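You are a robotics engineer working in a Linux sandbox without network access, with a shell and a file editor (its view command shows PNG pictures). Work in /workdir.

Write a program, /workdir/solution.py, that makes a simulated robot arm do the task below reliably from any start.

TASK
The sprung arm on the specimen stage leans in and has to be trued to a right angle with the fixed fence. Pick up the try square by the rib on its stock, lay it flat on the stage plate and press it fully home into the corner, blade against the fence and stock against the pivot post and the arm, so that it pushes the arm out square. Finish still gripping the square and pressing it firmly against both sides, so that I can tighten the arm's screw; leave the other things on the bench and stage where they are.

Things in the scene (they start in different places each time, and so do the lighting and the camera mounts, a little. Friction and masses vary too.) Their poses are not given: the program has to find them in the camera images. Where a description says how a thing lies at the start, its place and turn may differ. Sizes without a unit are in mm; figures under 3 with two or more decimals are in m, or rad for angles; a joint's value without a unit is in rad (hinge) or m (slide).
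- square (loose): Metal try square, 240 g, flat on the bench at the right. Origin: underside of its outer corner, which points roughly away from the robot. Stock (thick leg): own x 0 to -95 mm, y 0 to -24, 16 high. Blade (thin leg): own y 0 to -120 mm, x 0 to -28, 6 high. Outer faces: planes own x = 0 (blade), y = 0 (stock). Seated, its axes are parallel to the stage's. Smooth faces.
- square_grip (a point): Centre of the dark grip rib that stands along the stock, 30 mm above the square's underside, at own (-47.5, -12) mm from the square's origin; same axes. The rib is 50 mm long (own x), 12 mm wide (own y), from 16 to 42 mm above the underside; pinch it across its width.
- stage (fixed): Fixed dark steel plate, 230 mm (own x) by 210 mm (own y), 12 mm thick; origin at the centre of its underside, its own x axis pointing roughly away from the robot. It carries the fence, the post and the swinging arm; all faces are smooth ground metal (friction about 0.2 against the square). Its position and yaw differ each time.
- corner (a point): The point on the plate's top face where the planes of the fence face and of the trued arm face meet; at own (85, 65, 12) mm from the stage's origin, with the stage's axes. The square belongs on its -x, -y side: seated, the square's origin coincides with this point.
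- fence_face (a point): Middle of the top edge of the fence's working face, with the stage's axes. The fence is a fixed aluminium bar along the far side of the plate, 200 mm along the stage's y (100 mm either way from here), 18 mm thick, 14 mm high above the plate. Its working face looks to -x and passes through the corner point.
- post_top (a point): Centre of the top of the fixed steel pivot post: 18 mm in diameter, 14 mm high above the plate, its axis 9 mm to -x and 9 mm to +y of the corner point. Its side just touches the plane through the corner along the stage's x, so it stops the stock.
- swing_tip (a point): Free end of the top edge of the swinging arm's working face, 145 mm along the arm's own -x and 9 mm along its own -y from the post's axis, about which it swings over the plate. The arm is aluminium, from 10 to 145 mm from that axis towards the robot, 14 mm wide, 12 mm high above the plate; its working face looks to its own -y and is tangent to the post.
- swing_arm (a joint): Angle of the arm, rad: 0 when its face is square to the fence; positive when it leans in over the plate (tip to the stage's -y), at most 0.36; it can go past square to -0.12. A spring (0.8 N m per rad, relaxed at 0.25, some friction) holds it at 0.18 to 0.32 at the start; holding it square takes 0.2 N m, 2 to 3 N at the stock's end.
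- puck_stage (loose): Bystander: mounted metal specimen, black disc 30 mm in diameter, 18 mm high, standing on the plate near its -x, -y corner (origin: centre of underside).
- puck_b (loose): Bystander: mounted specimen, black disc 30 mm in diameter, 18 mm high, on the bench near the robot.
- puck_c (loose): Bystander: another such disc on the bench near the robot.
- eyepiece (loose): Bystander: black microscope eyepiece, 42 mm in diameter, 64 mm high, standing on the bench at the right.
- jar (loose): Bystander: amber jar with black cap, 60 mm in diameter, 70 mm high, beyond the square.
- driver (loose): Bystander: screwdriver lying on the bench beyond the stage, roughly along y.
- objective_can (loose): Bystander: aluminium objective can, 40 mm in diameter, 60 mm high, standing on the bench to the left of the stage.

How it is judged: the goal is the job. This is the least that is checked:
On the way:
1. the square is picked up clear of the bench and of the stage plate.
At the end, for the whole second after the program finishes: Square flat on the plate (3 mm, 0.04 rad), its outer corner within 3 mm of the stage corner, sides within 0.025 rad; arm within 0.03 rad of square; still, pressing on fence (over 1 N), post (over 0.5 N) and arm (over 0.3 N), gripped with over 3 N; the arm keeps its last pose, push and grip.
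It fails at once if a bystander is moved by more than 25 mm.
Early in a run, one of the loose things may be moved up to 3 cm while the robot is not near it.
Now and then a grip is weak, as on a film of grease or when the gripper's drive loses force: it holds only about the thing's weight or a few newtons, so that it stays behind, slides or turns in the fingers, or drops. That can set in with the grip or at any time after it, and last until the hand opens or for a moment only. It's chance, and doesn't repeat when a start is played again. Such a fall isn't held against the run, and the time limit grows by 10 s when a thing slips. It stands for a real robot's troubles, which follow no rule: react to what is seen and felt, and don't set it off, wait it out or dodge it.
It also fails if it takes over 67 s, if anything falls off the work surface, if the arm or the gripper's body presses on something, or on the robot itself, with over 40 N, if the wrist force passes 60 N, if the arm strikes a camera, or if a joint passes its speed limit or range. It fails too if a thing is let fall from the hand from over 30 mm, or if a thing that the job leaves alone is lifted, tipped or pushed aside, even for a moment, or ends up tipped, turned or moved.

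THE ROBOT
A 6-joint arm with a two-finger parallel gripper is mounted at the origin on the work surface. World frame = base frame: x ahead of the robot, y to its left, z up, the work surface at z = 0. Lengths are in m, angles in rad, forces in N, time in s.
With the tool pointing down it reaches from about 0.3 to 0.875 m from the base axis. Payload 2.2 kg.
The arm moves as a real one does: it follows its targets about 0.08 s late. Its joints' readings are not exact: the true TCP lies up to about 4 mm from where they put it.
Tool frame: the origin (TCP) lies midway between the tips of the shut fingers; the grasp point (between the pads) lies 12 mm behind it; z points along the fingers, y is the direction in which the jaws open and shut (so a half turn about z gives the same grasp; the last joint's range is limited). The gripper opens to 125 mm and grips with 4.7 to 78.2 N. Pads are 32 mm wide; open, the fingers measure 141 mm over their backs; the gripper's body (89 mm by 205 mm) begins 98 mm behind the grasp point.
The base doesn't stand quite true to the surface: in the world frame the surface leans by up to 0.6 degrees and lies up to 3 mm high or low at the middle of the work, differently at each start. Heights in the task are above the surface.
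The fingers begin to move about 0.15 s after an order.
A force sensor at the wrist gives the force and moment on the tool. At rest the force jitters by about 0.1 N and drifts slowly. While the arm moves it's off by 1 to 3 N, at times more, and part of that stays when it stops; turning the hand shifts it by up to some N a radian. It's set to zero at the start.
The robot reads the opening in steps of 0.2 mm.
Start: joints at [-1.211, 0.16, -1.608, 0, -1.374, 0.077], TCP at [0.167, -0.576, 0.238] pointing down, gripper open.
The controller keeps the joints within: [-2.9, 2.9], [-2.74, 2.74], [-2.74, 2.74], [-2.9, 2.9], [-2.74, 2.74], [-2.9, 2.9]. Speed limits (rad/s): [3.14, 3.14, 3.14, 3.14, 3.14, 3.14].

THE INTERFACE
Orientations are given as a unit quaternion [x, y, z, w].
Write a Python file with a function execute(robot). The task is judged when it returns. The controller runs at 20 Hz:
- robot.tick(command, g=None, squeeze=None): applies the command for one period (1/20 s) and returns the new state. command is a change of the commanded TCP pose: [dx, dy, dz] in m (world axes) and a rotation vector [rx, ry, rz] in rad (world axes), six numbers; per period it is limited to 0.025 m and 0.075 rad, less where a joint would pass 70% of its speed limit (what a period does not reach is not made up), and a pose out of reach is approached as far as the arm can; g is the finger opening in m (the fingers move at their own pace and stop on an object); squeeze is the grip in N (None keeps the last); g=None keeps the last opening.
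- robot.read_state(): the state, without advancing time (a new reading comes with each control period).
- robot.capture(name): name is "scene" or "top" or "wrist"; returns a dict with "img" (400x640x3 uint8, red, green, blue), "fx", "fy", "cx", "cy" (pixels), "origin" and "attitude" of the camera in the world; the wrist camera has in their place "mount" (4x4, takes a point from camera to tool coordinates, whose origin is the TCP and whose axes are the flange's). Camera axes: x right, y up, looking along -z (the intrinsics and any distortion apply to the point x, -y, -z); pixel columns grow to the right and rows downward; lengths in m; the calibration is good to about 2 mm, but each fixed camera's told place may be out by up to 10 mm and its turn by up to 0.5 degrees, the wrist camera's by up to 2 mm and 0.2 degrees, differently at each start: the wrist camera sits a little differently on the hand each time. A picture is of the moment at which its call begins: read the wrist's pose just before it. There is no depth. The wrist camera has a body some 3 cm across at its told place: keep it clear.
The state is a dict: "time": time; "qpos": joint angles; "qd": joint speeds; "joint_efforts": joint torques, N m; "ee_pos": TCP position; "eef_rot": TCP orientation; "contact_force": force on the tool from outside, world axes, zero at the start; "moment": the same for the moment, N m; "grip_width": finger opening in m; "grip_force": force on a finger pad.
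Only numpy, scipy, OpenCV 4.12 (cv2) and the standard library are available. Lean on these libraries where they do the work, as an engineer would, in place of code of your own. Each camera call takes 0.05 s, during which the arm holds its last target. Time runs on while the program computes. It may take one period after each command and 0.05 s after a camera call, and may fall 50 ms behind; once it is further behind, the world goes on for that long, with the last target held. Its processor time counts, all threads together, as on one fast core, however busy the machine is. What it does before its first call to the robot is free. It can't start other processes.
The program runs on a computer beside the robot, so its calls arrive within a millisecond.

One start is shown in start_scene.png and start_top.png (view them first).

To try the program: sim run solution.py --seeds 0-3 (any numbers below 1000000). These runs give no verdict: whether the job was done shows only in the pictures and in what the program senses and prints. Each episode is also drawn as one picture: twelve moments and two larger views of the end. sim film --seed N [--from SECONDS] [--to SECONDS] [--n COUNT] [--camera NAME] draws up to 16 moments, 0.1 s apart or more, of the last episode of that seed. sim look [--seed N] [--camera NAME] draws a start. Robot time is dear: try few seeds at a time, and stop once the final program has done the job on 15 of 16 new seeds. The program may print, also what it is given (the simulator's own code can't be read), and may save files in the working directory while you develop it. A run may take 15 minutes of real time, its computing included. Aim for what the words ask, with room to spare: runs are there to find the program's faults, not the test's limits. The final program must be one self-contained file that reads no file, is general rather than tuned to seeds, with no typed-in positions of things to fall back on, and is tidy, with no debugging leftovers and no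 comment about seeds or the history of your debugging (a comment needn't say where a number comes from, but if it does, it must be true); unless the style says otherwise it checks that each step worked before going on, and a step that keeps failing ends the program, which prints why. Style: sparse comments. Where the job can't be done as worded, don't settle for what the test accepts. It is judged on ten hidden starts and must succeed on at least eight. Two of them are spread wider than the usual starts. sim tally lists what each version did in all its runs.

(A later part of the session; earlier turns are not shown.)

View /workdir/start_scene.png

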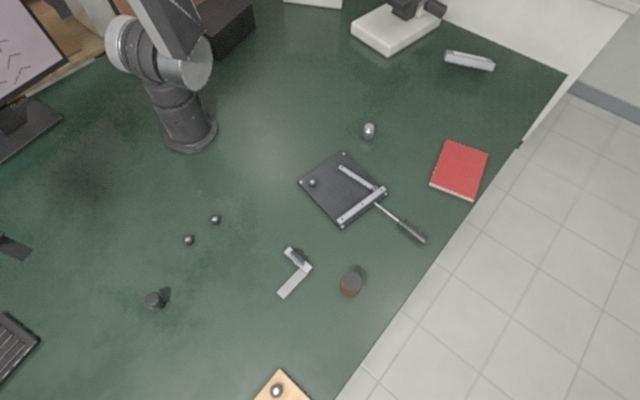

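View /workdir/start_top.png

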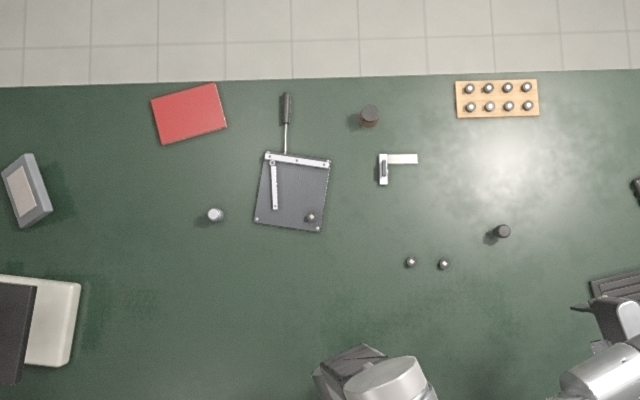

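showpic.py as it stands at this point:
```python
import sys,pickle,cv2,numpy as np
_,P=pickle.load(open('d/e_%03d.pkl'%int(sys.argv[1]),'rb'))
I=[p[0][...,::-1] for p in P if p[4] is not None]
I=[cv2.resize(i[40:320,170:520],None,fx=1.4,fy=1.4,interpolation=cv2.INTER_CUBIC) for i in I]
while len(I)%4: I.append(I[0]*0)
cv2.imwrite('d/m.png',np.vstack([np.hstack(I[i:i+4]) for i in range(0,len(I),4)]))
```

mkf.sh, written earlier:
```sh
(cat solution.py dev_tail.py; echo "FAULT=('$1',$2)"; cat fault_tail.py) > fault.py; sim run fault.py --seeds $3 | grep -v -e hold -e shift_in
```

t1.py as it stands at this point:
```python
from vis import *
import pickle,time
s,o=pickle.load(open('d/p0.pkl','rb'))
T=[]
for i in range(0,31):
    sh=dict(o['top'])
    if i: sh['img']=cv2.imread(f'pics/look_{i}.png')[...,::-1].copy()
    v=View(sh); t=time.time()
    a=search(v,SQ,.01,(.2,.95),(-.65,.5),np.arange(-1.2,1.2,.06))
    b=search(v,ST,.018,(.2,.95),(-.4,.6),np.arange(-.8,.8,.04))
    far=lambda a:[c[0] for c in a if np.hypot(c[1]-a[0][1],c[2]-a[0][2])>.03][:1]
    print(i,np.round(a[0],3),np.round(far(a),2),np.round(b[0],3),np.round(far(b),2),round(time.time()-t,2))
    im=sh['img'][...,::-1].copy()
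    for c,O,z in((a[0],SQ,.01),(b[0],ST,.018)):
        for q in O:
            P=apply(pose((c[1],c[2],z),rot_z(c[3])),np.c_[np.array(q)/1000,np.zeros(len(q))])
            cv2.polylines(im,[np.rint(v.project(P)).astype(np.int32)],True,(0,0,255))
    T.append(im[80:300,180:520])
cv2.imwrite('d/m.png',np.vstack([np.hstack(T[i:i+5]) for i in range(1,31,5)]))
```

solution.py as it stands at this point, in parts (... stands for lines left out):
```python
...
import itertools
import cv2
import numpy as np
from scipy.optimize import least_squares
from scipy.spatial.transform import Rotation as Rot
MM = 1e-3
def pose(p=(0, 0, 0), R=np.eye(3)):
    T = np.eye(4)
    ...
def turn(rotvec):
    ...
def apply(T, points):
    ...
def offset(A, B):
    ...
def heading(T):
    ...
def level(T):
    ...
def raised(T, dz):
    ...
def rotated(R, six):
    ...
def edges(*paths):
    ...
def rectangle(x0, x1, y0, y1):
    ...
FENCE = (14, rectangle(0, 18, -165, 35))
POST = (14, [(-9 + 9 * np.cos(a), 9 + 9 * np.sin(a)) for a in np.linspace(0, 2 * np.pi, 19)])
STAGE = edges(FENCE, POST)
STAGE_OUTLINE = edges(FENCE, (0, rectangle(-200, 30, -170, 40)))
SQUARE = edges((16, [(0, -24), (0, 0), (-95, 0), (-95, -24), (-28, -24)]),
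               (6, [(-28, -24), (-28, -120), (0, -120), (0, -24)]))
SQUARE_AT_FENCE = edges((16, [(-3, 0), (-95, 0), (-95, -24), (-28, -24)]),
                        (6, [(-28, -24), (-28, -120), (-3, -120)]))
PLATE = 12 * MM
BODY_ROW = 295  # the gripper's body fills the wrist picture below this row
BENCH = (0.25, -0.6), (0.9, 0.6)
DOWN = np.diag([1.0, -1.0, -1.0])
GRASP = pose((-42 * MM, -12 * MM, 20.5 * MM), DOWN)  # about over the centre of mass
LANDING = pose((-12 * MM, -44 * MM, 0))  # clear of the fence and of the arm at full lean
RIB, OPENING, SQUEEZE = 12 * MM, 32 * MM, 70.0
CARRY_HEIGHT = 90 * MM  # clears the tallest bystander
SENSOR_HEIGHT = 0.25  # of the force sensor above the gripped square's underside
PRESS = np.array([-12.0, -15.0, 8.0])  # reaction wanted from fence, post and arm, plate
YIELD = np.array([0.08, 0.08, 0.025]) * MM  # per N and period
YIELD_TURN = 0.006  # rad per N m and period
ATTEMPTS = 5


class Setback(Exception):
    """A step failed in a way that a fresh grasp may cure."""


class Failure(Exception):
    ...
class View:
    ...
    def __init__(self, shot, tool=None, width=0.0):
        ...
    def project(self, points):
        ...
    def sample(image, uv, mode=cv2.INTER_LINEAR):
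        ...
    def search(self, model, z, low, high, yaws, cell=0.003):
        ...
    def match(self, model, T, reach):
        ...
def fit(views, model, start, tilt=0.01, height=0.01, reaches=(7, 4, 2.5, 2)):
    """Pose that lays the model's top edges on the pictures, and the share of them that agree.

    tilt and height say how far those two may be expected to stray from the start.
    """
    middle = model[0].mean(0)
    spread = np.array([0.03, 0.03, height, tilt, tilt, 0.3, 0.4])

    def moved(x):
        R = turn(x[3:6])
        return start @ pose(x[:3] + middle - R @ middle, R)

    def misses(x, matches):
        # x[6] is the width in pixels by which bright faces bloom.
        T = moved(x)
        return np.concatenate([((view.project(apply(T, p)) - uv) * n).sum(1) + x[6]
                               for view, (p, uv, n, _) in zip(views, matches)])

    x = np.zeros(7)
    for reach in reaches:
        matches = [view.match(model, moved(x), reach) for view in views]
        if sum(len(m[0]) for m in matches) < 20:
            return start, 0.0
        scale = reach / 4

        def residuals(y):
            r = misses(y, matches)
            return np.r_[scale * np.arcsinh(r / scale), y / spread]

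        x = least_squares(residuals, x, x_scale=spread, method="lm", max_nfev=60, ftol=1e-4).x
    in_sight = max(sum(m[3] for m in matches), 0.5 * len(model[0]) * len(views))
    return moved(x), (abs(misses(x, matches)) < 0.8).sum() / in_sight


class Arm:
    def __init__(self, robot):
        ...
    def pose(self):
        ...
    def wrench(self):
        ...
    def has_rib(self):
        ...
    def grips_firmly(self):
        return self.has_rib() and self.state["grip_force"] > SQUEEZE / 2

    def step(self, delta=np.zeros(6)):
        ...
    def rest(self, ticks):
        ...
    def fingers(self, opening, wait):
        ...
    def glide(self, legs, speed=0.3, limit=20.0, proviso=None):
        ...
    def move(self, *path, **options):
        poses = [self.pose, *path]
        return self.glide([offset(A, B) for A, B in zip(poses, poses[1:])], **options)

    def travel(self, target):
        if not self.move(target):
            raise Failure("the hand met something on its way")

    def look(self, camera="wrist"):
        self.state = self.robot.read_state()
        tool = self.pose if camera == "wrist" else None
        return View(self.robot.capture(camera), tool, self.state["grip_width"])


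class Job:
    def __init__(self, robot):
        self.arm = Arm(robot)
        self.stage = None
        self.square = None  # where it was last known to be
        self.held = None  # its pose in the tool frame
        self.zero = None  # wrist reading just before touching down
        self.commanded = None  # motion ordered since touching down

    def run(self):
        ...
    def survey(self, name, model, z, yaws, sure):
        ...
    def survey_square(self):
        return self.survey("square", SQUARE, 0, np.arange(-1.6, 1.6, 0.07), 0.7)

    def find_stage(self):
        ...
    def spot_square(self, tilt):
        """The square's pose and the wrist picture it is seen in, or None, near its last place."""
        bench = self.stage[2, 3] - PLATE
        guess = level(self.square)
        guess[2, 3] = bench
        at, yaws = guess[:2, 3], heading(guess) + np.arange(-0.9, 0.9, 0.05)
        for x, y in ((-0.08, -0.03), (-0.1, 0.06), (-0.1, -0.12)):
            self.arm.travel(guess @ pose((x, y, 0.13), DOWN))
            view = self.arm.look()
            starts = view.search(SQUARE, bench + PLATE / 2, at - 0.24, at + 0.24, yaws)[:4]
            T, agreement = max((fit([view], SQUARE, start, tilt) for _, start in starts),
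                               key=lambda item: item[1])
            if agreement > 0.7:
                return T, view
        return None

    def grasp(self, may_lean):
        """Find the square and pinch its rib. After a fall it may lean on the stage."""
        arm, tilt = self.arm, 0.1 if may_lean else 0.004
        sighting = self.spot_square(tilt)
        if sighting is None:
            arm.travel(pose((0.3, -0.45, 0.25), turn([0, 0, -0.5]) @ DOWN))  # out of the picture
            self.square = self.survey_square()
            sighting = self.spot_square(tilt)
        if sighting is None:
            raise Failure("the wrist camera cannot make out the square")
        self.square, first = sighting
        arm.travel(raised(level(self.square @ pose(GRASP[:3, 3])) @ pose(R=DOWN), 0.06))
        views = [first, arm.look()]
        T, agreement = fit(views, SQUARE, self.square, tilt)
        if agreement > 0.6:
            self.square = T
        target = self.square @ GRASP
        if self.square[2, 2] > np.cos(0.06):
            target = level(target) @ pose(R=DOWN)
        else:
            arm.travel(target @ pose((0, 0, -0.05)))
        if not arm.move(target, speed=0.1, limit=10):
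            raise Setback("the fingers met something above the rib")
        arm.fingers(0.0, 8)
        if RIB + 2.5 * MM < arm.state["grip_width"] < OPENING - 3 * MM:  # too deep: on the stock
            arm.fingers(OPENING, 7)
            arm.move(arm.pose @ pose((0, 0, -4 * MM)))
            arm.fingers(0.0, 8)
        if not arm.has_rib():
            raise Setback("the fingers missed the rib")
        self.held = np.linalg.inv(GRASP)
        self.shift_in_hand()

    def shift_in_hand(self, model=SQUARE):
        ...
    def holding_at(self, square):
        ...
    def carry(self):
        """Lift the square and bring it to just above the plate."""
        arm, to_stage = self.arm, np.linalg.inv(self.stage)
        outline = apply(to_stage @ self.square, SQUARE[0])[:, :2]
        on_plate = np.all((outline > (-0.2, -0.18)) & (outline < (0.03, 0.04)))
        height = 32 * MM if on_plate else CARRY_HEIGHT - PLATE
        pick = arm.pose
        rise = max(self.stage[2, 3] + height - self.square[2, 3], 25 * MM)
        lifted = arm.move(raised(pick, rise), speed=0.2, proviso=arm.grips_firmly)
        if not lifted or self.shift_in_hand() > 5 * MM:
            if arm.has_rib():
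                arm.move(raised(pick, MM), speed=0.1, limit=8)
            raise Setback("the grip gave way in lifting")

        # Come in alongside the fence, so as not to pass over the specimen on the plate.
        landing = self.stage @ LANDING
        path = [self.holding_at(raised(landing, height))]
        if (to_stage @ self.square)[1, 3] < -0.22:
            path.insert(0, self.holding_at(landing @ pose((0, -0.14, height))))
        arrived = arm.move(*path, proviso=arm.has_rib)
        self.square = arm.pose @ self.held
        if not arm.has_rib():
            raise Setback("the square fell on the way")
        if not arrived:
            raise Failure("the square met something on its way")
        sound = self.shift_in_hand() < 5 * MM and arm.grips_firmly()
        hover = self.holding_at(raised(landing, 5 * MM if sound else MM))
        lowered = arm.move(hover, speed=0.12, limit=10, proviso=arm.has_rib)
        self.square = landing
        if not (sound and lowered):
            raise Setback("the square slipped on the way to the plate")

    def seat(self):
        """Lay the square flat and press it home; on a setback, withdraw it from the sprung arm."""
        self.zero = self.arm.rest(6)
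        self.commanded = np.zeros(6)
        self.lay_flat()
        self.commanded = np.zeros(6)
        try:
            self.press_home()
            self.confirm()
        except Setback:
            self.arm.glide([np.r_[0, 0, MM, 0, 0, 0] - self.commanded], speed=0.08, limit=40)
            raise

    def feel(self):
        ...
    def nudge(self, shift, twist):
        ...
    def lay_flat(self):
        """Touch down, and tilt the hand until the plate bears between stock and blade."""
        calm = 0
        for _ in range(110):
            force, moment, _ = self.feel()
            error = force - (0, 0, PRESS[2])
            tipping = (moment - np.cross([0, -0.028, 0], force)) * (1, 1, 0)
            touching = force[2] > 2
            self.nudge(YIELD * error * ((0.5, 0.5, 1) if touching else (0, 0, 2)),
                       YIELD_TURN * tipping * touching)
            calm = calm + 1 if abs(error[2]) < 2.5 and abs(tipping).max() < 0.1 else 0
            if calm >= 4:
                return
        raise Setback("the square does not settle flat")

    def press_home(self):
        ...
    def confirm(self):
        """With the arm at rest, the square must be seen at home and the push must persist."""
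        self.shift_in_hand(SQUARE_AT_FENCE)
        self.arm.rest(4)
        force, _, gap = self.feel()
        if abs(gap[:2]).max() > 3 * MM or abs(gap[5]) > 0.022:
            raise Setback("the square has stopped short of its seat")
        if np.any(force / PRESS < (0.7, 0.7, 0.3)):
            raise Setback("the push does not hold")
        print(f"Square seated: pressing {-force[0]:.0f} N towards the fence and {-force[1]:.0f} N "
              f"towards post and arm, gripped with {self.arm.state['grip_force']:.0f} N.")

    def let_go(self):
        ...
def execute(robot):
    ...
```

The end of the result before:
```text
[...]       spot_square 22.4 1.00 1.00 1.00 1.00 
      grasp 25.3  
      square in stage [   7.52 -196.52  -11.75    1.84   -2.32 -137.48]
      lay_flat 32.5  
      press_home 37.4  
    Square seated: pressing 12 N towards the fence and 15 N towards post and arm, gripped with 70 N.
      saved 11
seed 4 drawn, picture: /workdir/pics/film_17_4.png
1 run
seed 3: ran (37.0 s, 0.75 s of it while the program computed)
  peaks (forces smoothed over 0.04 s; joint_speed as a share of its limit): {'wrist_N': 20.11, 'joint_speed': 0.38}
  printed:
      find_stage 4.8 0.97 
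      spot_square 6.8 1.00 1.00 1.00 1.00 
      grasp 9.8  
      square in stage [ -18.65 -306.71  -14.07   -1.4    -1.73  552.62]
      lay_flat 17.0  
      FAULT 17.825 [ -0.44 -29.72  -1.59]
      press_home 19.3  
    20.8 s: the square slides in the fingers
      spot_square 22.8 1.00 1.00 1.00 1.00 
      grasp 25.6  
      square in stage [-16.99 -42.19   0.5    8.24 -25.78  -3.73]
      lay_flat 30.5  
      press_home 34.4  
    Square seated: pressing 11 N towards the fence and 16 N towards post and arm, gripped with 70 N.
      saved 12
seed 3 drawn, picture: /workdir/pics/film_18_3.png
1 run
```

```bash
cd /workdir; python3 - <<'E'
s=open('solution.py').read()
s=s.replace("YIELD_TURN = 0.006","YIELD_TURN = 0.004").replace("abs(tipping).max() < 0.1 ","abs(tipping).max() < 0.14 ")
s=s.replace("abs(gap[:2]).max() > 3 * MM","abs(gap[:2]).max() > 3.5 * MM")
s=s.replace("for _ in range(110)","for _ in range(130)")
open('solution.py','w').write(s)
E
bash mkf.sh drop -0.2 5; bash mkf.sh drop -0.15 6; bash mkf.sh drop -0.085 7
```

```text
seed 5: ran (32.34 s, 0.79 s of it while the program computed)
  peaks (forces smoothed over 0.04 s; joint_speed as a share of its limit): {'wrist_N': 20.06, 'joint_speed': 0.26}
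  printed:
      find_stage 5.4 0.98 
      spot_square 8.0 0.99 0.99 0.99 0.99 
      grasp 10.9  
      square in stage [-124.23 -480.57  -14.81    1.     -0.48 -482.46]
      FAULT 13.7833 [ -17.85 -196.71   77.62]
    14.6 s: the square fell on the way
      spot_square 15.7 0.86 0.86 0.86 0.79 
      grasp 19.2  
      square in stage [ -10.18 -142.13    2.48  136.18  -26.75    0.75]
      lay_flat 25.1  
      press_home 29.7  
    Square seated: pressing 12 N towards the fence and 15 N towards post and arm, gripped with 70 N.
      saved 13
seed 5 drawn, picture: /workdir/pics/film_19_5.png
1 run
seed 6: ran (31.0 s, 0.75 s of it while the program computed)
  peaks (forces smoothed over 0.04 s; joint_speed as a share of its limit): {'wrist_N': 20.14, 'joint_speed': 0.3}
  printed:
      find_stage 5.3 0.93 
      spot_square 7.7 1.00 1.00 1.00 1.00 
      grasp 10.7  
      square in stage [ 169.62 -326.01  -11.04    0.45    0.36  197.07]
      FAULT 13.5667 [ -13.27 -141.19   79.93]
    14.4 s: the square fell on the way
      spot_square 15.5 1.00 1.00 1.00 1.00 
      grasp 18.2  
      square in stage [-28.97 -71.57   3.8   21.76   0.52  70.09]
      lay_flat 23.3  
      press_home 28.4  
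    Square seated: pressing 12 N towards the fence and 15 N towards post and arm, gripped with 70 N.
      saved 14
seed 6 drawn, picture: /workdir/pics/film_20_6.png
1 run
seed 7: ran (49.58 s, 1.02 s of it while the program computed)
  peaks (forces smoothed over 0.04 s; joint_speed as a share of its limit): {'wrist_N': 20.32, 'joint_speed': 0.27}
  printed:
      find_stage 5.4 0.96 
      spot_square 8.1 1.00 1.00 1.00 1.00 
      grasp 11.0  
      square in stage [  79.04 -429.68  -15.35   -0.07    1.    412.47]
      FAULT 14.4167 [-12.21 -76.34  78.9 ]
    15.3 s: the square slipped on the way to the plate
      spot_square 17.0 1.00 1.00 1.00 1.00 
      grasp 19.8  
      square in stage [-23.84 -40.85  -2.79 -18.58  22.32 109.71]
    20.7 s: the grip gave way in lifting
      spot_square 22.8 1.00 1.00 1.00 1.00 
      grasp 25.5  
      square in stage [-23.45 -41.08  -1.08  -6.43   7.13 111.85]
    26.5 s: the grip gave way in lifting
      spot_square 28.5 1.00 1.00 1.00 1.00 
      grasp 31.3  
      square in stage [-23.35 -41.48  -1.45 -10.07   7.15 114.08]
    32.7 s: the grip gave way in lifting
      spot_square 34.8 1.00 1.00 1.00 1.00 
      grasp 37.6  
      square in stage [-21.21 -40.51  -0.65  -2.41   3.56 109.89]
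      lay_flat 41.9  
      press_home 47.0  
    Square seated: pressing 12 N towards the fence and 15 N towards post and arm, gripped with 70 N.
      saved 15
seed 7 drawn, picture: /workdir/pics/film_21_7.png
1 run
```

```bash
cd /workdir; python3 showpic.py 15; sim film --seed 7 --from 19 --to 34 --n 16 --camera wrist; sim tally
```

View /workdir/d/m.png

```text
picture: /workdir/pics/part_0_7.png
version 1, probe.py: 1 runs, on seeds 0; peak wrist force 0 N, highest fall 0 mm, largest shift of a thing to be left alone 0 mm
version 2, probe.py: 2 runs, on seeds 11-12; peak wrist force 2 N, highest fall 0 mm, largest shift of a thing to be left alone 0 mm
version 3, probe.py: 1 runs, on seeds 12; peak wrist force 2 N, highest fall 0 mm, largest shift of a thing to be left alone 0 mm
version 4, probe.py: 1 runs, on seeds 11; peak wrist force 33 N, highest fall 0 mm, largest shift of a thing to be left alone 0 mm
version 5, dev.py: 2 runs, on seeds 0-1; peak wrist force 21 N, highest fall 0 mm, largest shift of a thing to be left alone 0 mm
version 6, dev.py: 8 runs, on seeds 2-9; peak wrist force 21 N, highest fall 0 mm, largest shift of a thing to be left alone 0 mm
version 7, fault.py: 1 runs, on seeds 2; peak wrist force 21 N, highest fall 54 mm, largest shift of a thing to be left alone 0 mm
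version 8, fault.py: 1 runs, on seeds 4; peak wrist force 21 N, highest fall 64 mm, largest shift of a thing to be left alone 0 mm
version 9, fault.py: 1 runs, on seeds 3; peak wrist force 20 N, highest fall 0 mm, largest shift of a thing to be left alone 0 mm
version 10, fault.py: 1 runs, on seeds 5; peak wrist force 20 N, highest fall 46 mm, largest shift of a thing to be left alone 0 mm
version 11, fault.py: 1 runs, on seeds 6; peak wrist force 20 N, highest fall 63 mm, largest shift of a thing to be left alone 0 mm
version 12, fault.py: 1 runs, on seeds 7; peak wrist force 20 N, highest fall 64 mm, largest shift of a thing to be left alone 0 mm
The program as it stands hasn't run.
```

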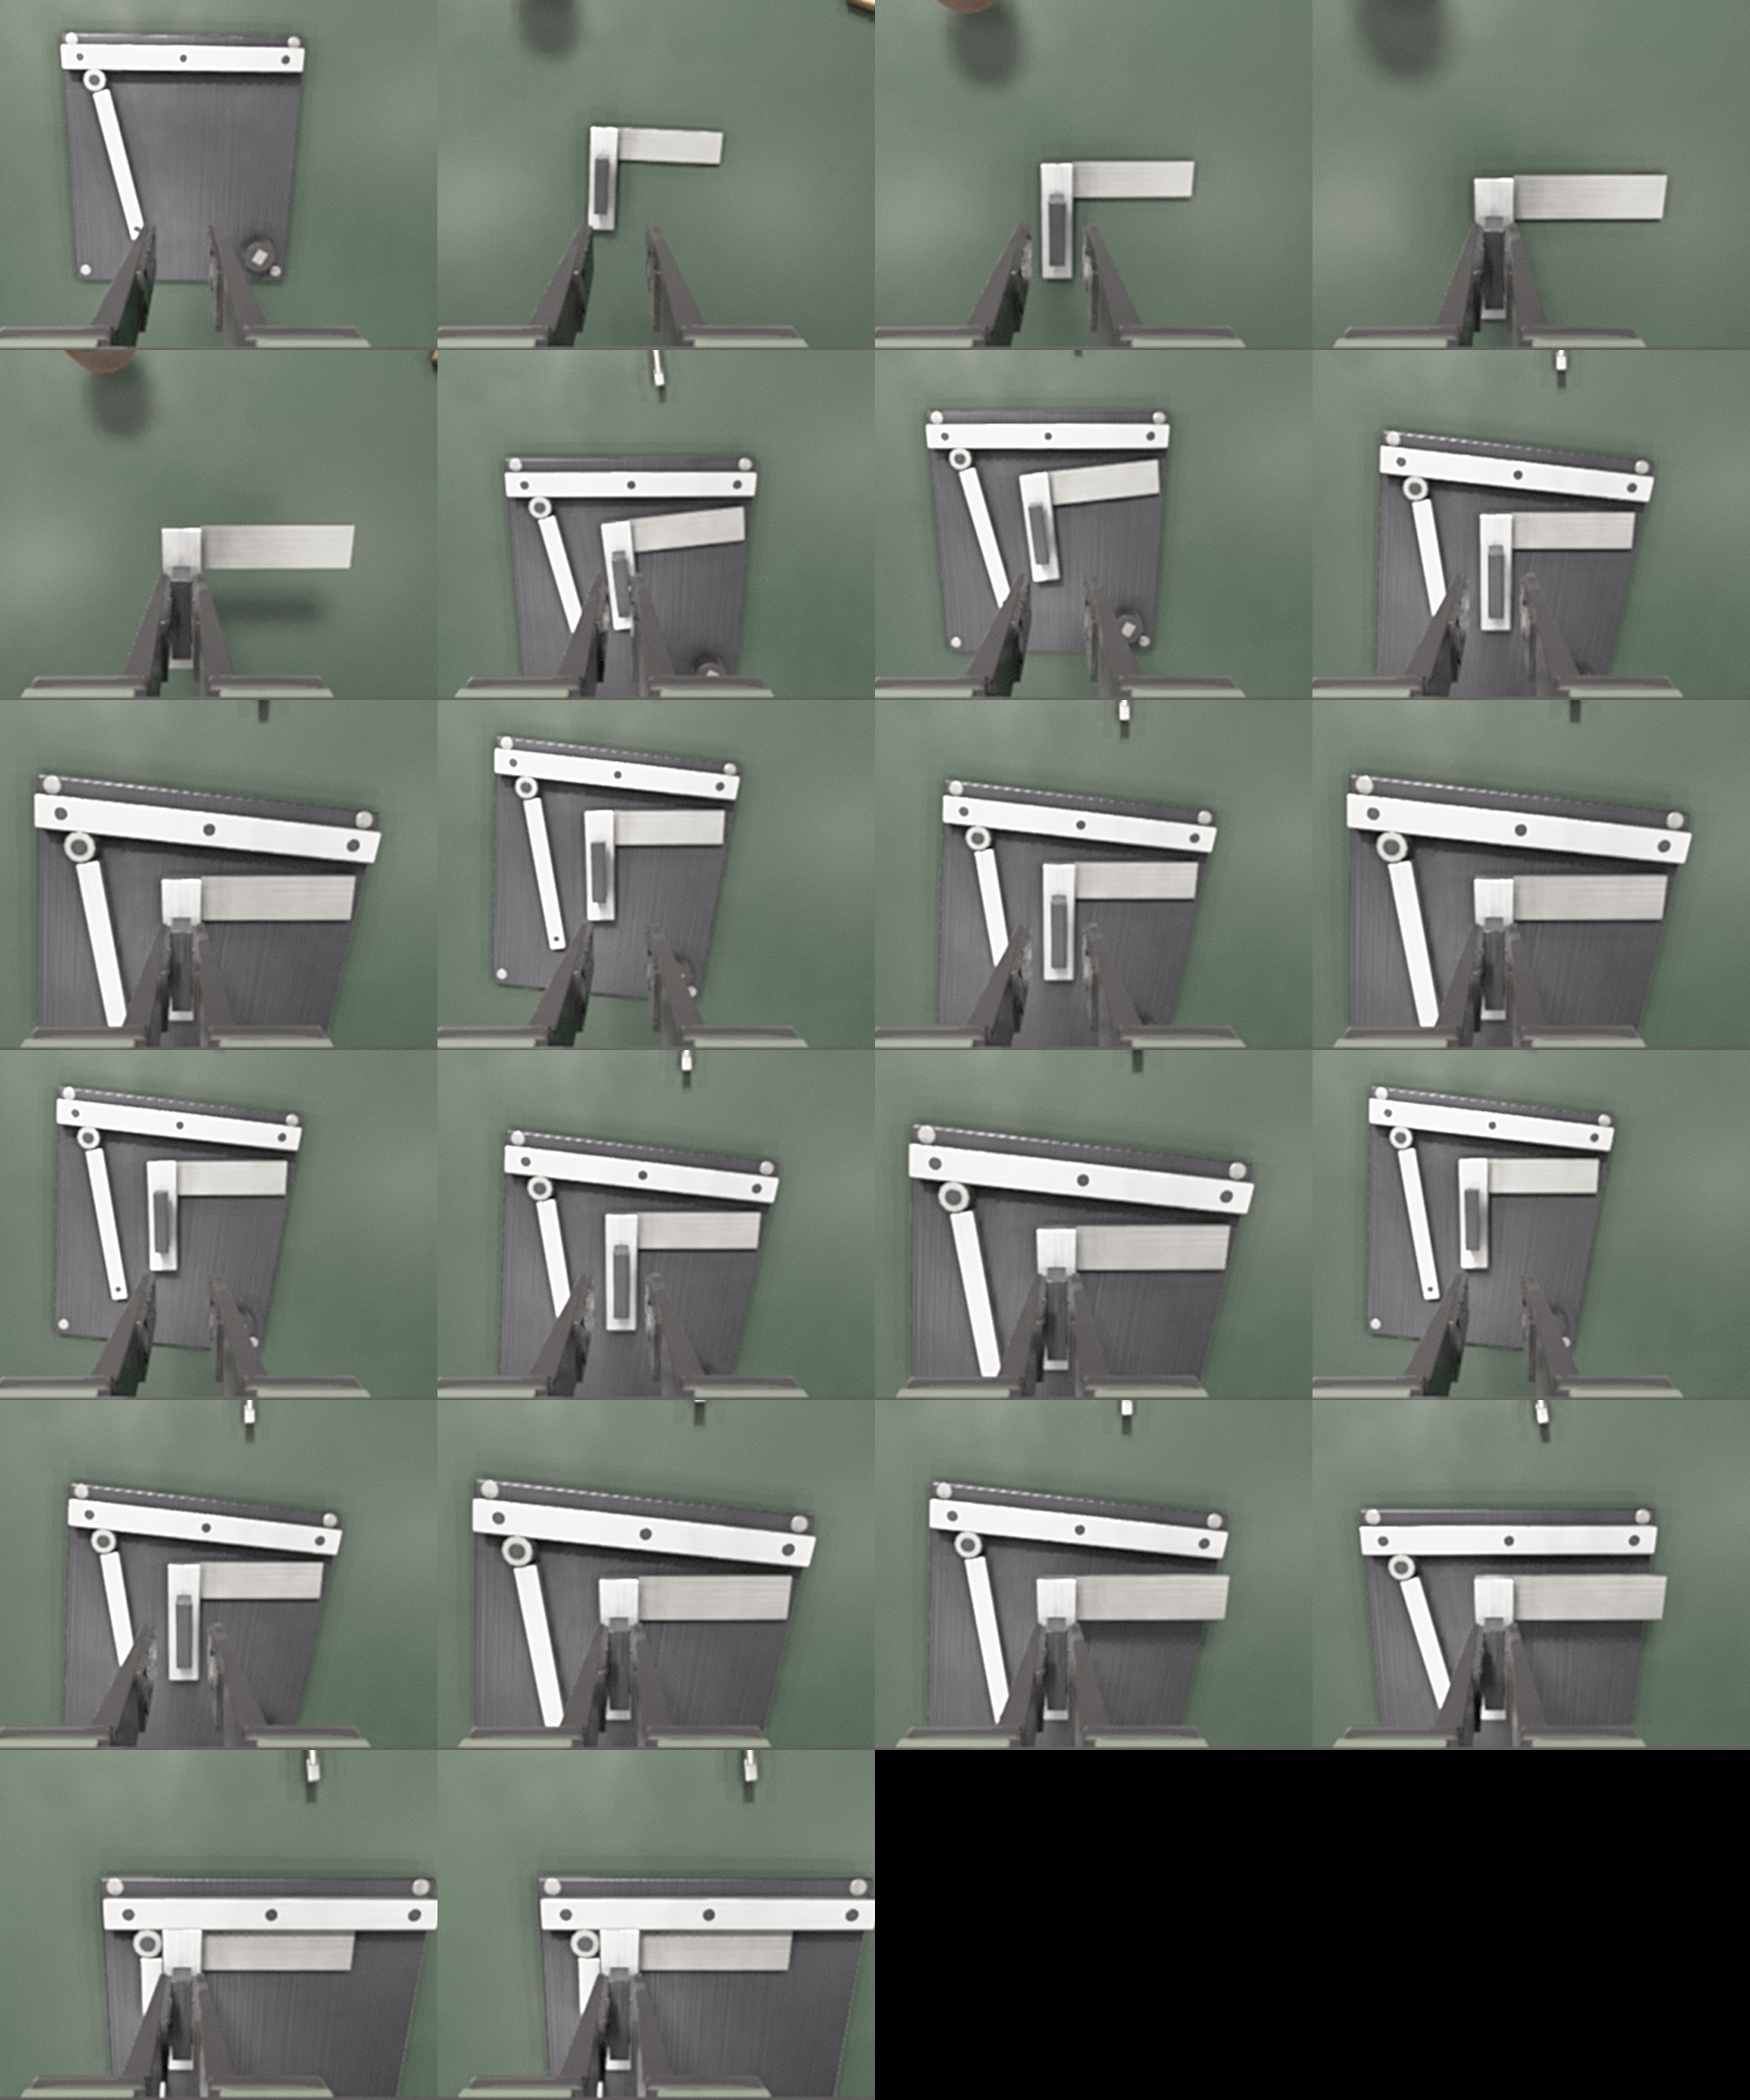

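```bash
cd /workdir; cat >> dev_tail.py <<'E'
_TR=[]
_step=Arm.step
def _s(self,*a):
    _step(self,*a); _TR.append((self.state['time'],self.state['grip_force'],self.state['grip_width']*1000,np.linalg.norm(self.wrench[:3])))
Arm.step=_s
_lg=Job.let_go
def _l2(self):
    for k,n in enumerate(('t','grip','width','F')):
        if k: print('   ',n,' '.join('%.0f'%r[k] if k!=2 else '%.1f'%r[k] for r in _TR[-40:]))
    _lg(self)
Job.let_go=_l2
E
bash mkf.sh drop -0.085 7; bash mkf.sh drop -0.1 8-9
```

```text
seed 7: ran (31.74 s, 0.69 s of it while the program computed)
  peaks (forces smoothed over 0.04 s; joint_speed as a share of its limit): {'wrist_N': 20.28, 'joint_speed': 0.27}
  printed:
      find_stage 5.4 0.95 
      spot_square 8.1 1.00 1.00 1.00 1.00 
      grasp 10.9  
      square in stage [  79.02 -429.67  -15.39    0.02    1.03  412.54]
      FAULT 14.3583 [-12.21 -76.34  78.9 ]
    15.2 s: the square slipped on the way to the plate
        grip 70 70 70 70 70 70 70 70 70 70 70 70 70 70 70 70 70 70 70 70 70 70 70 70 70 70 70 0 0 0 0 0 0 0 0 0 0 0 0 0
        width 11.7 11.7 11.7 11.7 11.7 11.7 11.7 11.7 11.7 11.7 11.7 11.7 11.7 11.7 11.7 11.7 11.7 11.7 11.7 11.7 11.7 11.7 11.7 11.7 11.7 11.7 11.7 13.0 13.3 13.4 13.4 13.4 13.4 2.6 1.0 0.5 0.5 0.5 0.5 0.5
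        F 5 5 4 4 5 4 5 5 5 5 5 3 4 5 5 5 6 4 4 5 5 5 5 4 4 5 5 4 4 4 4 3 3 3 3 3 4 3 3 4
      spot_square 16.9 1.00 1.00 1.00 1.00 
      grasp 19.7  
      square in stage [-24.18 -40.93  -2.75 -18.49  24.5  112.43]
      lay_flat 24.1  
      press_home 29.1  
    Square seated: pressing 11 N towards the fence and 15 N towards post and arm, gripped with 70 N.
      saved 16
seed 7 drawn, picture: /workdir/pics/film_22_7.png
1 run
seed 8: ran (35.24 s, 0.89 s of it while the program computed)
  peaks (forces smoothed over 0.04 s; joint_speed as a share of its limit): {'wrist_N': 20.65, 'joint_speed': 0.25}
  printed:
      find_stage 5.3 0.95 
      spot_square 7.7 0.98 0.98 0.98 0.98 
      grasp 10.7  
      square in stage [-227.76 -427.56  -10.75   -5.07   -1.06 -933.16]
      FAULT 14.0167 [-11.95 -96.12  78.26]
    14.6 s: the square fell on the way
        grip 70 70 70 70 70 70 70 70 70 70 70 70 70 70 70 70 70 70 70 70 70 70 70 70 70 70 70 70 70 70 70 70 0 0 0 0 0 0 0 0
        width 11.7 11.7 11.7 11.7 11.7 11.7 11.7 11.7 11.7 11.7 11.7 11.7 11.7 11.7 11.7 11.7 11.7 11.7 11.7 11.7 11.7 11.7 11.7 11.7 11.7 11.7 11.7 11.7 11.7 11.7 11.7 11.7 13.0 13.3 13.4 13.4 13.4 13.4 7.5 2.6
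        F 5 5 6 5 7 9 10 9 9 9 10 10 9 9 10 8 8 8 11 9 10 10 9 11 10 9 10 9 9 8 9 9 10 9 10 9 9 9 9 9
      spot_square 15.7 1.00 1.00 1.00 1.00 
      grasp 18.4  
      square in stage [-32.55 -44.74  -2.07 -25.99   7.59 182.59]
    19.4 s: the grip gave way in lifting
        grip 0 0 0 0 0 0 0 0 0 0 0 0 0 0 0 0 0 0 70 70 70 70 17 17 17 17 17 17 17 17 17 17 17 17 17 17 17 17 17 17
        width 32.0 32.0 32.0 32.0 32.0 32.0 32.0 32.0 32.0 32.0 32.0 32.0 32.0 32.0 32.0 32.0 26.1 14.9 11.7 11.7 11.7 11.7 12.0 12.0 12.0 12.0 12.0 12.0 12.0 12.0 12.0 12.0 12.0 12.0 12.0 12.0 12.0 12.0 12.0 12.0
        F 10 11 9 9 9 9 10 10 9 10 10 9 9 10 10 10 10 10 10 10 10 10 10 10 10 10 10 10 10 10 10 10 10 10 10 10 9 10 9 10
      spot_square 21.4 1.00 1.00 1.00 1.00 
      grasp 24.2  
      square in stage [-32.36 -44.16  -0.67 -14.51  -1.77 182.15]
      lay_flat 28.3  
      press_home 32.6  
    Square seated: pressing 12 N towards the fence and 16 N towards post and arm, gripped with 70 N.
      saved 17
seed 9: ran (39.98 s, 0.82 s of it while the program computed)
  peaks (forces smoothed over 0.04 s; joint_speed as a share of its limit): {'wrist_N': 21.08, 'joint_speed': 0.22}
  printed:
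      find_stage 5.2 0.98 
      spot_square 7.2 1.00 1.00 1.00 1.00 
      grasp 10.1  
      square in stage [ -63.27 -387.88  -10.1    -1.43   -0.79 -705.47]
      FAULT 12.9583 [-11.77 -96.14  78.78]
    13.5 s: the square fell on the way
        grip 70 70 70 70 70 70 70 70 70 70 70 70 70 70 70 70 70 70 70 70 70 70 70 70 70 70 70 70 70 70 70 70 0 0 0 0 0 0 0 0
        width 11.7 11.7 11.7 11.7 11.7 11.7 11.7 11.7 11.7 11.7 11.7 11.7 11.7 11.7 11.7 11.7 11.7 11.7 11.7 11.7 11.7 11.7 11.7 11.7 11.7 11.7 11.7 11.7 11.7 11.7 11.7 11.7 13.0 13.3 13.4 13.4 13.4 13.4 7.5 2.6
        F 4 3 5 5 5 4 3 3 2 2 4 8 7 5 4 5 6 5 6 6 6 6 5 6 6 6 5 6 6 6 7 6 6 4 4 4 4 6 5 4
      spot_square 14.7 1.00 1.00 1.00 1.00 
      grasp 17.4  
      square in stage [-23.05 -43.32   1.79  12.73 -35.53 104.09]
      lay_flat 21.6  
      press_home 22.9  
    24.1 s: the square slides in the fingers
        grip 70 70 70 70 70 70 58 55 54 54 54 54 54 54 54 54 70 70 70 70 70 70 70 70 70 70 70 70 70 70 70 70 70 70 70 70 70 70 70 70
        width 11.7 11.7 11.7 11.7 11.7 11.7 11.8 11.8 11.8 11.8 11.8 11.8 11.8 11.8 11.8 11.8 11.7 11.7 11.7 11.7 11.7 11.7 11.7 11.7 11.7 11.7 11.7 11.7 11.7 11.7 11.7 11.7 11.7 11.7 11.7 11.7 11.7 11.7 11.7 11.7
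        F 8 8 7 8 8 9 6 6 6 6 6 6 6 6 6 6 7 8 9 10 8 8 7 7 6 5 6 5 5 5 5 6 6 6 6 6 5 5 5 6
      spot_square 26.1 1.00 1.00 1.00 1.00 
      grasp 28.9  
      square in stage [-16.7  -43.46   4.09  24.65 -53.45  -6.18]
      lay_flat 32.9  
      press_home 37.4  
    Square seated: pressing 11 N towards the fence and 15 N towards post and arm, gripped with 70 N.
      saved 18
seed 8 drawn, picture: /workdir/pics/film_24_8.png
seed 9 drawn, picture: /workdir/pics/film_24_9.png
2 run
```

```bash
cd /workdir; python3 - <<'E'
s=open('solution.py').read()
def r(a,b):
    global s
    assert s.count(a)==1,a
    s=s.replace(a,b)
r('> SQUEEZE / 2','> 0.85 * SQUEEZE')
r('ATTEMPTS = 5','ATTEMPTS = 6')
r('np.cos(0.06)','np.cos(0.08)')
r('np.arange(-1.6, 1.6, 0.07)','np.arange(-1.9, 1.9, 0.07)')
r('''    def look(self, camera''','''    def lower(self, target, proviso=None):
        """Descend along the fingers, the last stretch slowly enough to stop on a touch."""
        above = target @ pose((0, 0, -22 * MM))
        if self.pose[2, 3] > above[2, 3] and not self.move(above, speed=0.15, proviso=proviso):
            return False
        return self.move(target, speed=0.03, limit=8, proviso=proviso)

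    def look(self, camera''')
r('arm.move(target, speed=0.1, limit=10)','arm.lower(target)')
r('arm.move(raised(pick, MM), speed=0.1, limit=8)','arm.lower(raised(pick, MM))')
r('arm.move(hover, speed=0.12, limit=10, proviso=arm.has_rib)','arm.lower(hover, proviso=arm.has_rib)')
r('''arm.travel(pose((0.3, -0.45, 0.25), turn([0, 0, -0.5]) @ DOWN))  # out of the picture''','''arm.travel(raised(self.stage @ pose((-0.12, -0.06, 0), DOWN), 0.2))
            arm.travel(self.home)''')
r('''        self.stage = None
''','''        self.home = self.arm.pose  # here the arm hides nothing from the fixed cameras
        self.stage = None
''')
r('''            raise Setback("the fingers missed the rib")
''','''            raise Setback("the fingers missed the rib")
        if not arm.grips_firmly():
            raise Setback("the grip is weak")
''')
r('''        """The square's pose and the wrist picture it is seen in, or None, near its last place."""''','''        """Look near the square's last place; returns its pose and the picture, or None."""''')
r('''        self.commanded = np.zeros(6)
        self.lay_flat()
        self.commanded = np.zeros(6)
''','''        self.lay_flat()
        self.commanded[:] = 0
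''')
r("self.commanded = None  #","self.commanded = np.zeros(6)  #")
r('"""Pose that lays','"""Pose that lays')
open('solution.py','w').write(s)
E
for s in $(seq 31 90); do sim look --seed $s --camera top >/dev/null; done
cat > t1.py <<'E'
from solution import *
import pickle
s,o=pickle.load(open('d/p0.pkl','rb'))
R=[]
for i in range(1,91):
    sh=dict(o['top']); sh['img']=cv2.imread(f'pics/look_{i}.png')[...,::-1].copy(); v=View(sh)
    row=[i]
    for a in (v.search(SQUARE,0,*BENCH,np.arange(-1.9,1.9,.07)),v.search(STAGE_OUTLINE,PLATE,*BENCH,np.arange(-.8,.8,.04))):
        far=[c[0] for c in a if np.linalg.norm(c[1][:3,3]-a[0][1][:3,3])>.04][0]
        row+=[a[0][0],a[0][0]-far,*a[0][1][:2,3],heading(a[0][1])]
    R.append(row)
R=np.array(R);np.set_printoptions(precision=2,suppress=True,linewidth=150);print(R.min(0));print(R.max(0));print(R[np.argsort(R[:,2])[:4]]);print(R[np.argsort(R[:,7])[:3]])
E
python3 t1.py
```

```text
[ 1.    0.76  0.19  0.43 -0.33 -1.06  0.62  0.35  0.51  0.08 -0.32]
[90.    0.9   0.34  0.7  -0.01  1.04  0.81  0.58  0.72  0.38  0.28]
[[31.    0.79  0.19  0.58 -0.3   1.04  0.72  0.44  0.59  0.22 -0.04]
 [80.    0.79  0.19  0.6  -0.14  0.83  0.74  0.5   0.58  0.22  0.04]
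 [26.    0.77  0.2   0.65 -0.22 -0.15  0.73  0.58  0.67  0.25  0.08]
 [39.    0.77  0.2   0.49 -0.14  1.04  0.68  0.39  0.67  0.18 -0.12]]
[[25.    0.85  0.29  0.52 -0.03 -0.57  0.65  0.35  0.64  0.28 -0.08]
 [27.    0.84  0.34  0.68 -0.12 -0.08  0.68  0.36  0.65  0.28 -0.12]
 [81.    0.85  0.31  0.65 -0.08 -0.43  0.62  0.36  0.52  0.32  0.08]]
```

```bash
cd /workdir; sim run solution.py --seeds 1000-1007
```

```text
seed 1000: ran (26.13 s, 0.78 s of it while the program computed)
  peaks (forces smoothed over 0.04 s; joint_speed as a share of its limit): {'wrist_N': 19.79, 'joint_speed': 0.33}
  printed:
    Square seated: pressing 12 N towards the fence and 15 N towards post and arm, gripped with 70 N.
seed 1001: ran (25.47 s, 0.77 s of it while the program computed)
  peaks (forces smoothed over 0.04 s; joint_speed as a share of its limit): {'wrist_N': 20.93, 'joint_speed': 0.27}
  printed:
    Square seated: pressing 12 N towards the fence and 15 N towards post and arm, gripped with 70 N.
seed 1002: ran (24.93 s, 0.78 s of it while the program computed)
  peaks (forces smoothed over 0.04 s; joint_speed as a share of its limit): {'wrist_N': 20.68, 'joint_speed': 0.25}
  printed:
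    Square seated: pressing 12 N towards the fence and 16 N towards post and arm, gripped with 70 N.
seed 1003: ran (26.79 s, 0.79 s of it while the program computed)
  peaks (forces smoothed over 0.04 s; joint_speed as a share of its limit): {'wrist_N': 21.06, 'joint_speed': 0.4}
  printed:
    Square seated: pressing 12 N towards the fence and 17 N towards post and arm, gripped with 70 N.
seed 1004: ran (25.54 s, 0.69 s of it while the program computed)
  peaks (forces smoothed over 0.04 s; joint_speed as a share of its limit): {'wrist_N': 20.03, 'joint_speed': 0.28}
  printed:
    Square seated: pressing 12 N towards the fence and 15 N towards post and arm, gripped with 70 N.
seed 1005: ran (25.89 s, 0.74 s of it while the program computed)
  peaks (forces smoothed over 0.04 s; joint_speed as a share of its limit): {'wrist_N': 20.57, 'joint_speed': 0.27}
  printed:
    Square seated: pressing 11 N towards the fence and 17 N towards post and arm, gripped with 70 N.
seed 1006: ran (35.53 s, 0.88 s of it while the program computed)
  peaks (forces smoothed over 0.04 s; joint_speed as a share of its limit): {'wrist_N': 20.16, 'joint_speed': 0.28}
  printed:
    18.0 s: the square slipped on the way to the plate
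    Square seated: pressing 12 N towards the fence and 15 N towards post and arm, gripped with 70 N.
seed 1007: ran (27.22 s, 0.78 s of it while the program computed)
  peaks (forces smoothed over 0.04 s; joint_speed as a share of its limit): {'wrist_N': 19.93, 'joint_speed': 0.3}
  printed:
    Square seated: pressing 12 N towards the fence and 15 N towards post and arm, gripped with 70 N.
seed 1000 drawn, picture: /workdir/pics/film_32_1000.png
seed 1001 drawn, picture: /workdir/pics/film_32_1001.png
seed 1002 drawn, picture: /workdir/pics/film_32_1002.png
seed 1003 drawn, picture: /workdir/pics/film_32_1003.png
seed 1004 drawn, picture: /workdir/pics/film_32_1004.png
seed 1005 drawn, picture: /workdir/pics/film_32_1005.png
seed 1006 drawn, picture: /workdir/pics/film_32_1006.png
seed 1007 drawn, picture: /workdir/pics/film_32_1007.png
8 run
```

```bash
cd /workdir; sim run solution.py --seeds 1008-1015 | grep -v drawn; sim tally | tail -3; python3 - <<'E'
import cv2,glob,numpy as np
I=[]
for s in range(1000,1016):
    im=cv2.imread(glob.glob(f'pics/film_*_{s}.png')[0])[675:,:600]
    c=cv2.resize(im[130:340,200:550],None,fx=1.4,fy=1.4,interpolation=cv2.INTER_CUBIC); cv2.putText(c,str(s),(5,20),0,.6,(0,255,255)); I.append(c)
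cv2.imwrite('d/m.png',np.vstack([np.hstack(I[i:i+4]) for i in range(0,16,4)]))
E
```

View /workdir/d/m.png

```text
seed 1008: ran (27.76 s, 0.76 s of it while the program computed)
  peaks (forces smoothed over 0.04 s; joint_speed as a share of its limit): {'wrist_N': 20.73, 'joint_speed': 0.3}
  printed:
    Square seated: pressing 11 N towards the fence and 16 N towards post and arm, gripped with 70 N.
seed 1009: ran (26.07 s, 0.78 s of it while the program computed)
  peaks (forces smoothed over 0.04 s; joint_speed as a share of its limit): {'wrist_N': 19.38, 'joint_speed': 0.32}
  printed:
    Square seated: pressing 12 N towards the fence and 16 N towards post and arm, gripped with 70 N.
seed 1010: ran (42.18 s, 0.83 s of it while the program computed)
  peaks (forces smoothed over 0.04 s; joint_speed as a share of its limit): {'wrist_N': 20.26, 'joint_speed': 0.36}
  printed:
    23.2 s: the square slides in the fingers
    Square seated: pressing 12 N towards the fence and 15 N towards post and arm, gripped with 70 N.
seed 1011: ran (29.07 s, 0.77 s of it while the program computed)
  peaks (forces smoothed over 0.04 s; joint_speed as a share of its limit): {'wrist_N': 20.04, 'joint_speed': 0.4}
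  printed:
    Square seated: pressing 11 N towards the fence and 16 N towards post and arm, gripped with 70 N.
seed 1012: ran (25.08 s, 0.68 s of it while the program computed)
  peaks (forces smoothed over 0.04 s; joint_speed as a share of its limit): {'wrist_N': 21.26, 'joint_speed': 0.26}
  printed:
    Square seated: pressing 12 N towards the fence and 16 N towards post and arm, gripped with 70 N.
seed 1013: ran (24.73 s, 0.78 s of it while the program computed)
  peaks (forces smoothed over 0.04 s; joint_speed as a share of its limit): {'wrist_N': 21.09, 'joint_speed': 0.37}
  printed:
    Square seated: pressing 12 N towards the fence and 17 N towards post and arm, gripped with 70 N.
seed 1014: ran (24.57 s, 0.78 s of it while the program computed)
  peaks (forces smoothed over 0.04 s; joint_speed as a share of its limit): {'wrist_N': 20.55, 'joint_speed': 0.24}
  printed:
    Square seated: pressing 12 N towards the fence and 15 N towards post and arm, gripped with 70 N.
seed 1015: ran (26.59 s, 0.74 s of it while the program computed)
  peaks (forces smoothed over 0.04 s; joint_speed as a share of its limit): {'wrist_N': 20.4, 'joint_speed': 0.28}
  printed:
    Square seated: pressing 12 N towards the fence and 16 N towards post and arm, gripped with 70 N.
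8 run
version 13, fault.py: 1 runs, on seeds 7; peak wrist force 20 N, highest fall 44 mm, largest shift of a thing to be left alone 0 mm
version 14, fault.py: 2 runs, on seeds 8-9; peak wrist force 21 N, highest fall 67 mm, largest shift of a thing to be left alone 0 mm
version 15, solution.py as it stands: 16 runs, on seeds 1000-1015; peak wrist force 21 N, highest fall 0 mm, largest shift of a thing to be left alone 0 mm
```

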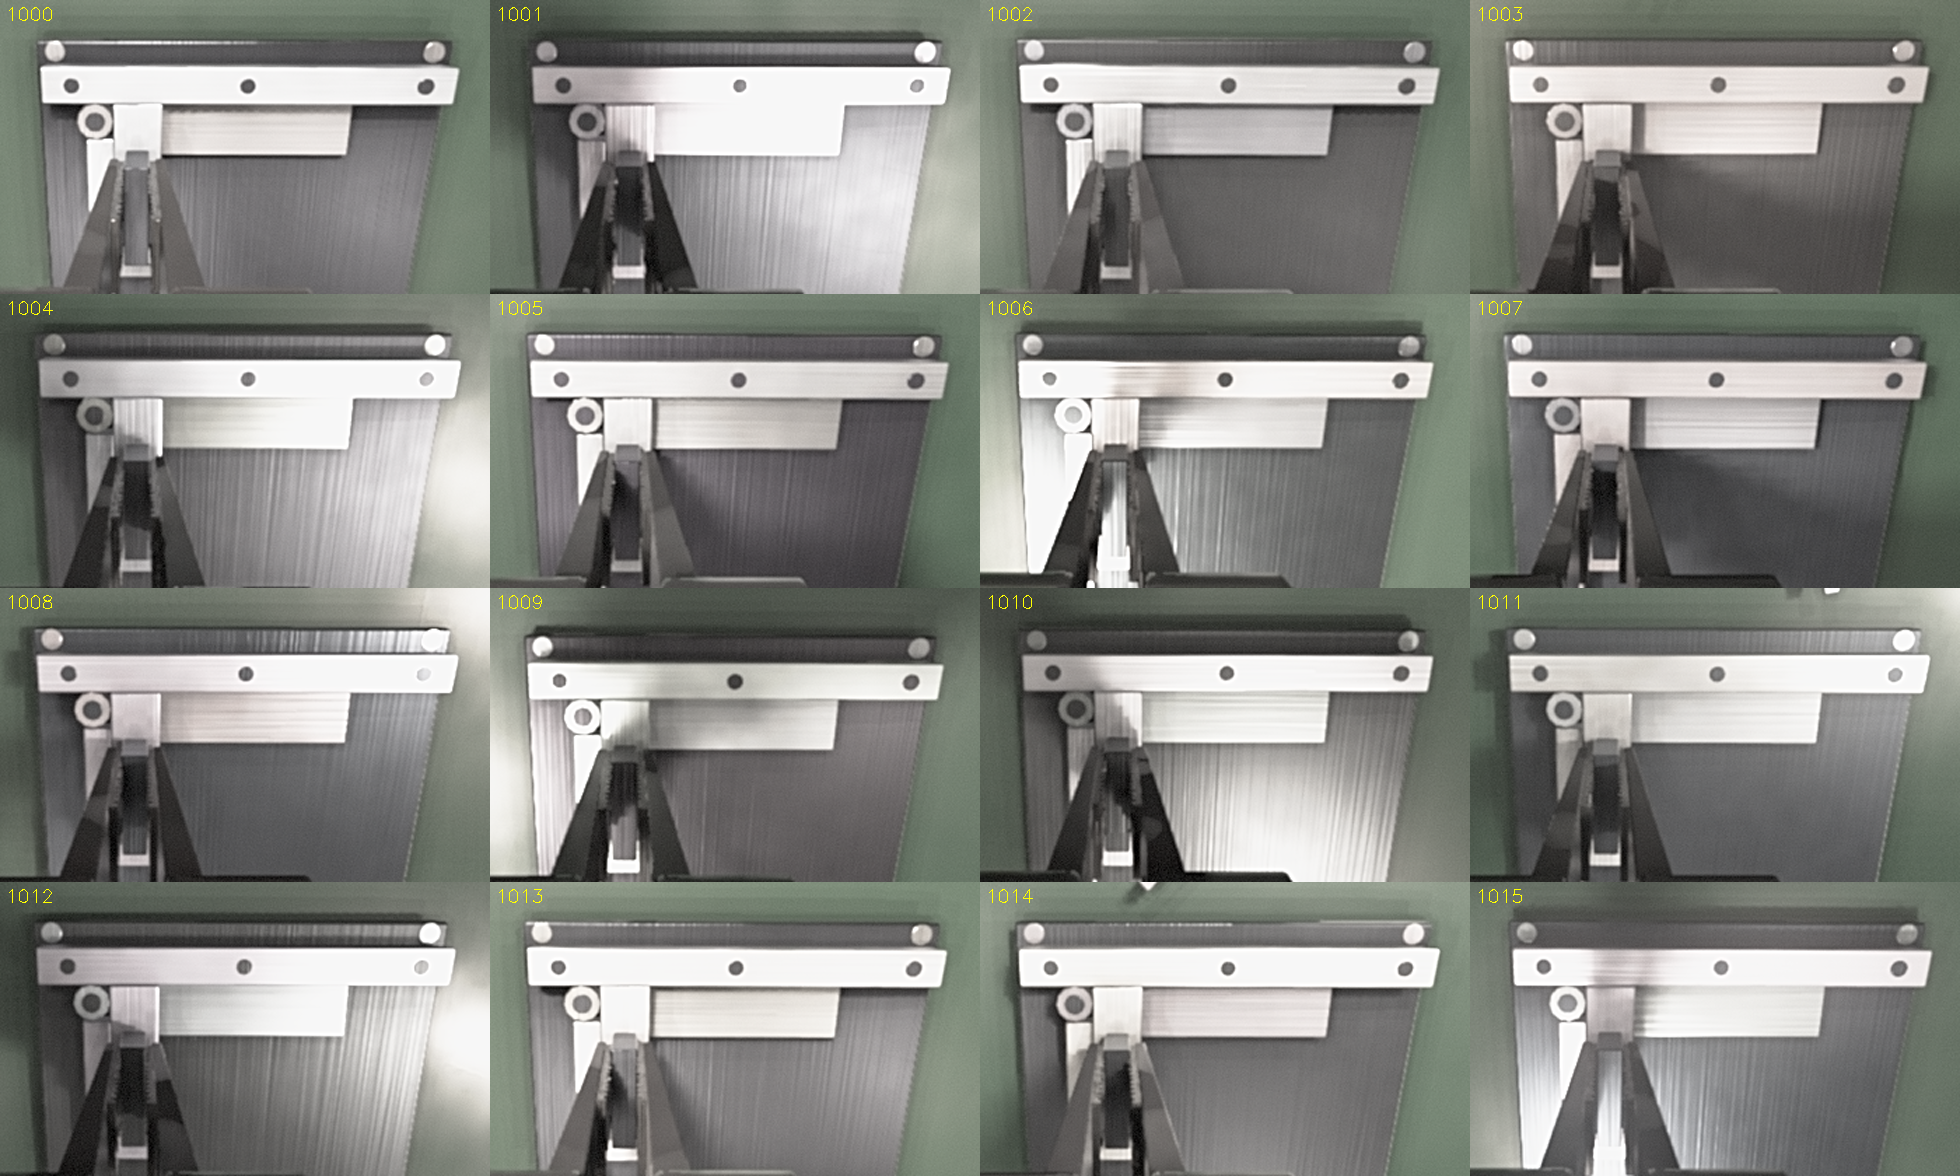

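```bash
cd /workdir; rm -rf arm.py vis.py probe.py dev*.py fault*.py mkf.sh show*.py t[123].py d __pycache__; ls; wc -l solution.py; grep -n -e '#' -e 'open(' -e import -e print solution.py; sim tally | tail -1
```

```text
pics
solution.py
start_scene.png
start_top.png
525 solution.py
2:import itertools
4:import cv2
5:import numpy as np
6:from scipy.optimize import least_squares
7:from scipy.spatial.transform import Rotation as Rot
65:# The stage's frame has its origin at the corner point, so seated means equal poses.
75:BODY_ROW = 295  # the gripper's body fills the wrist picture below this row
79:GRASP = pose((-42 * MM, -12 * MM, 20.5 * MM), DOWN)  # about over the centre of mass
80:LANDING = pose((-12 * MM, -44 * MM, 0))  # clear of the fence and of the arm at full lean
82:CARRY_HEIGHT = 90 * MM  # clears the tallest bystander
83:SENSOR_HEIGHT = 0.25  # of the force sensor above the gripped square's underside
84:PRESS = np.array([-12.0, -15.0, 8.0])  # reaction wanted from fence, post and arm, plate
85:YIELD = np.array([0.08, 0.08, 0.025]) * MM  # per N and period
86:YIELD_TURN = 0.004  # rad per N m and period
187:        # x[6] is the width in pixels by which bright faces bloom.
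287:        self.home = self.arm.pose  # here the arm hides nothing from the fixed cameras
289:        self.square = None  # where it was last known to be
290:        self.held = None  # its pose in the tool frame
291:        self.zero = None  # wrist reading just before touching down
292:        self.commanded = np.zeros(6)  # motion ordered since touching down
306:                print(f"{self.arm.state['time']:.1f} s: {setback}")
378:        if RIB + 2.5 * MM < arm.state["grip_width"] < OPENING - 3 * MM:  # too deep: on the stock
397:        # The pads set its direction better than the picture can.
418:        # Come in alongside the fence, so as not to pass over the specimen on the plate.
484:        # The side force would lift the blade's tip; a little roll keeps it down.
492:                # Turn until the fence bears along the blade rather than at one end of it.
511:        print(f"Square seated: pressing {-force[0]:.0f} N towards the fence and {-force[1]:.0f} N "
525:        print(f"Stopped: {failure}.")
version 15, solution.py as it stands: 16 runs, on seeds 1000-1015; peak wrist force 21 N, highest fall 0 mm, largest shift of a thing to be left alone 0 mm
```

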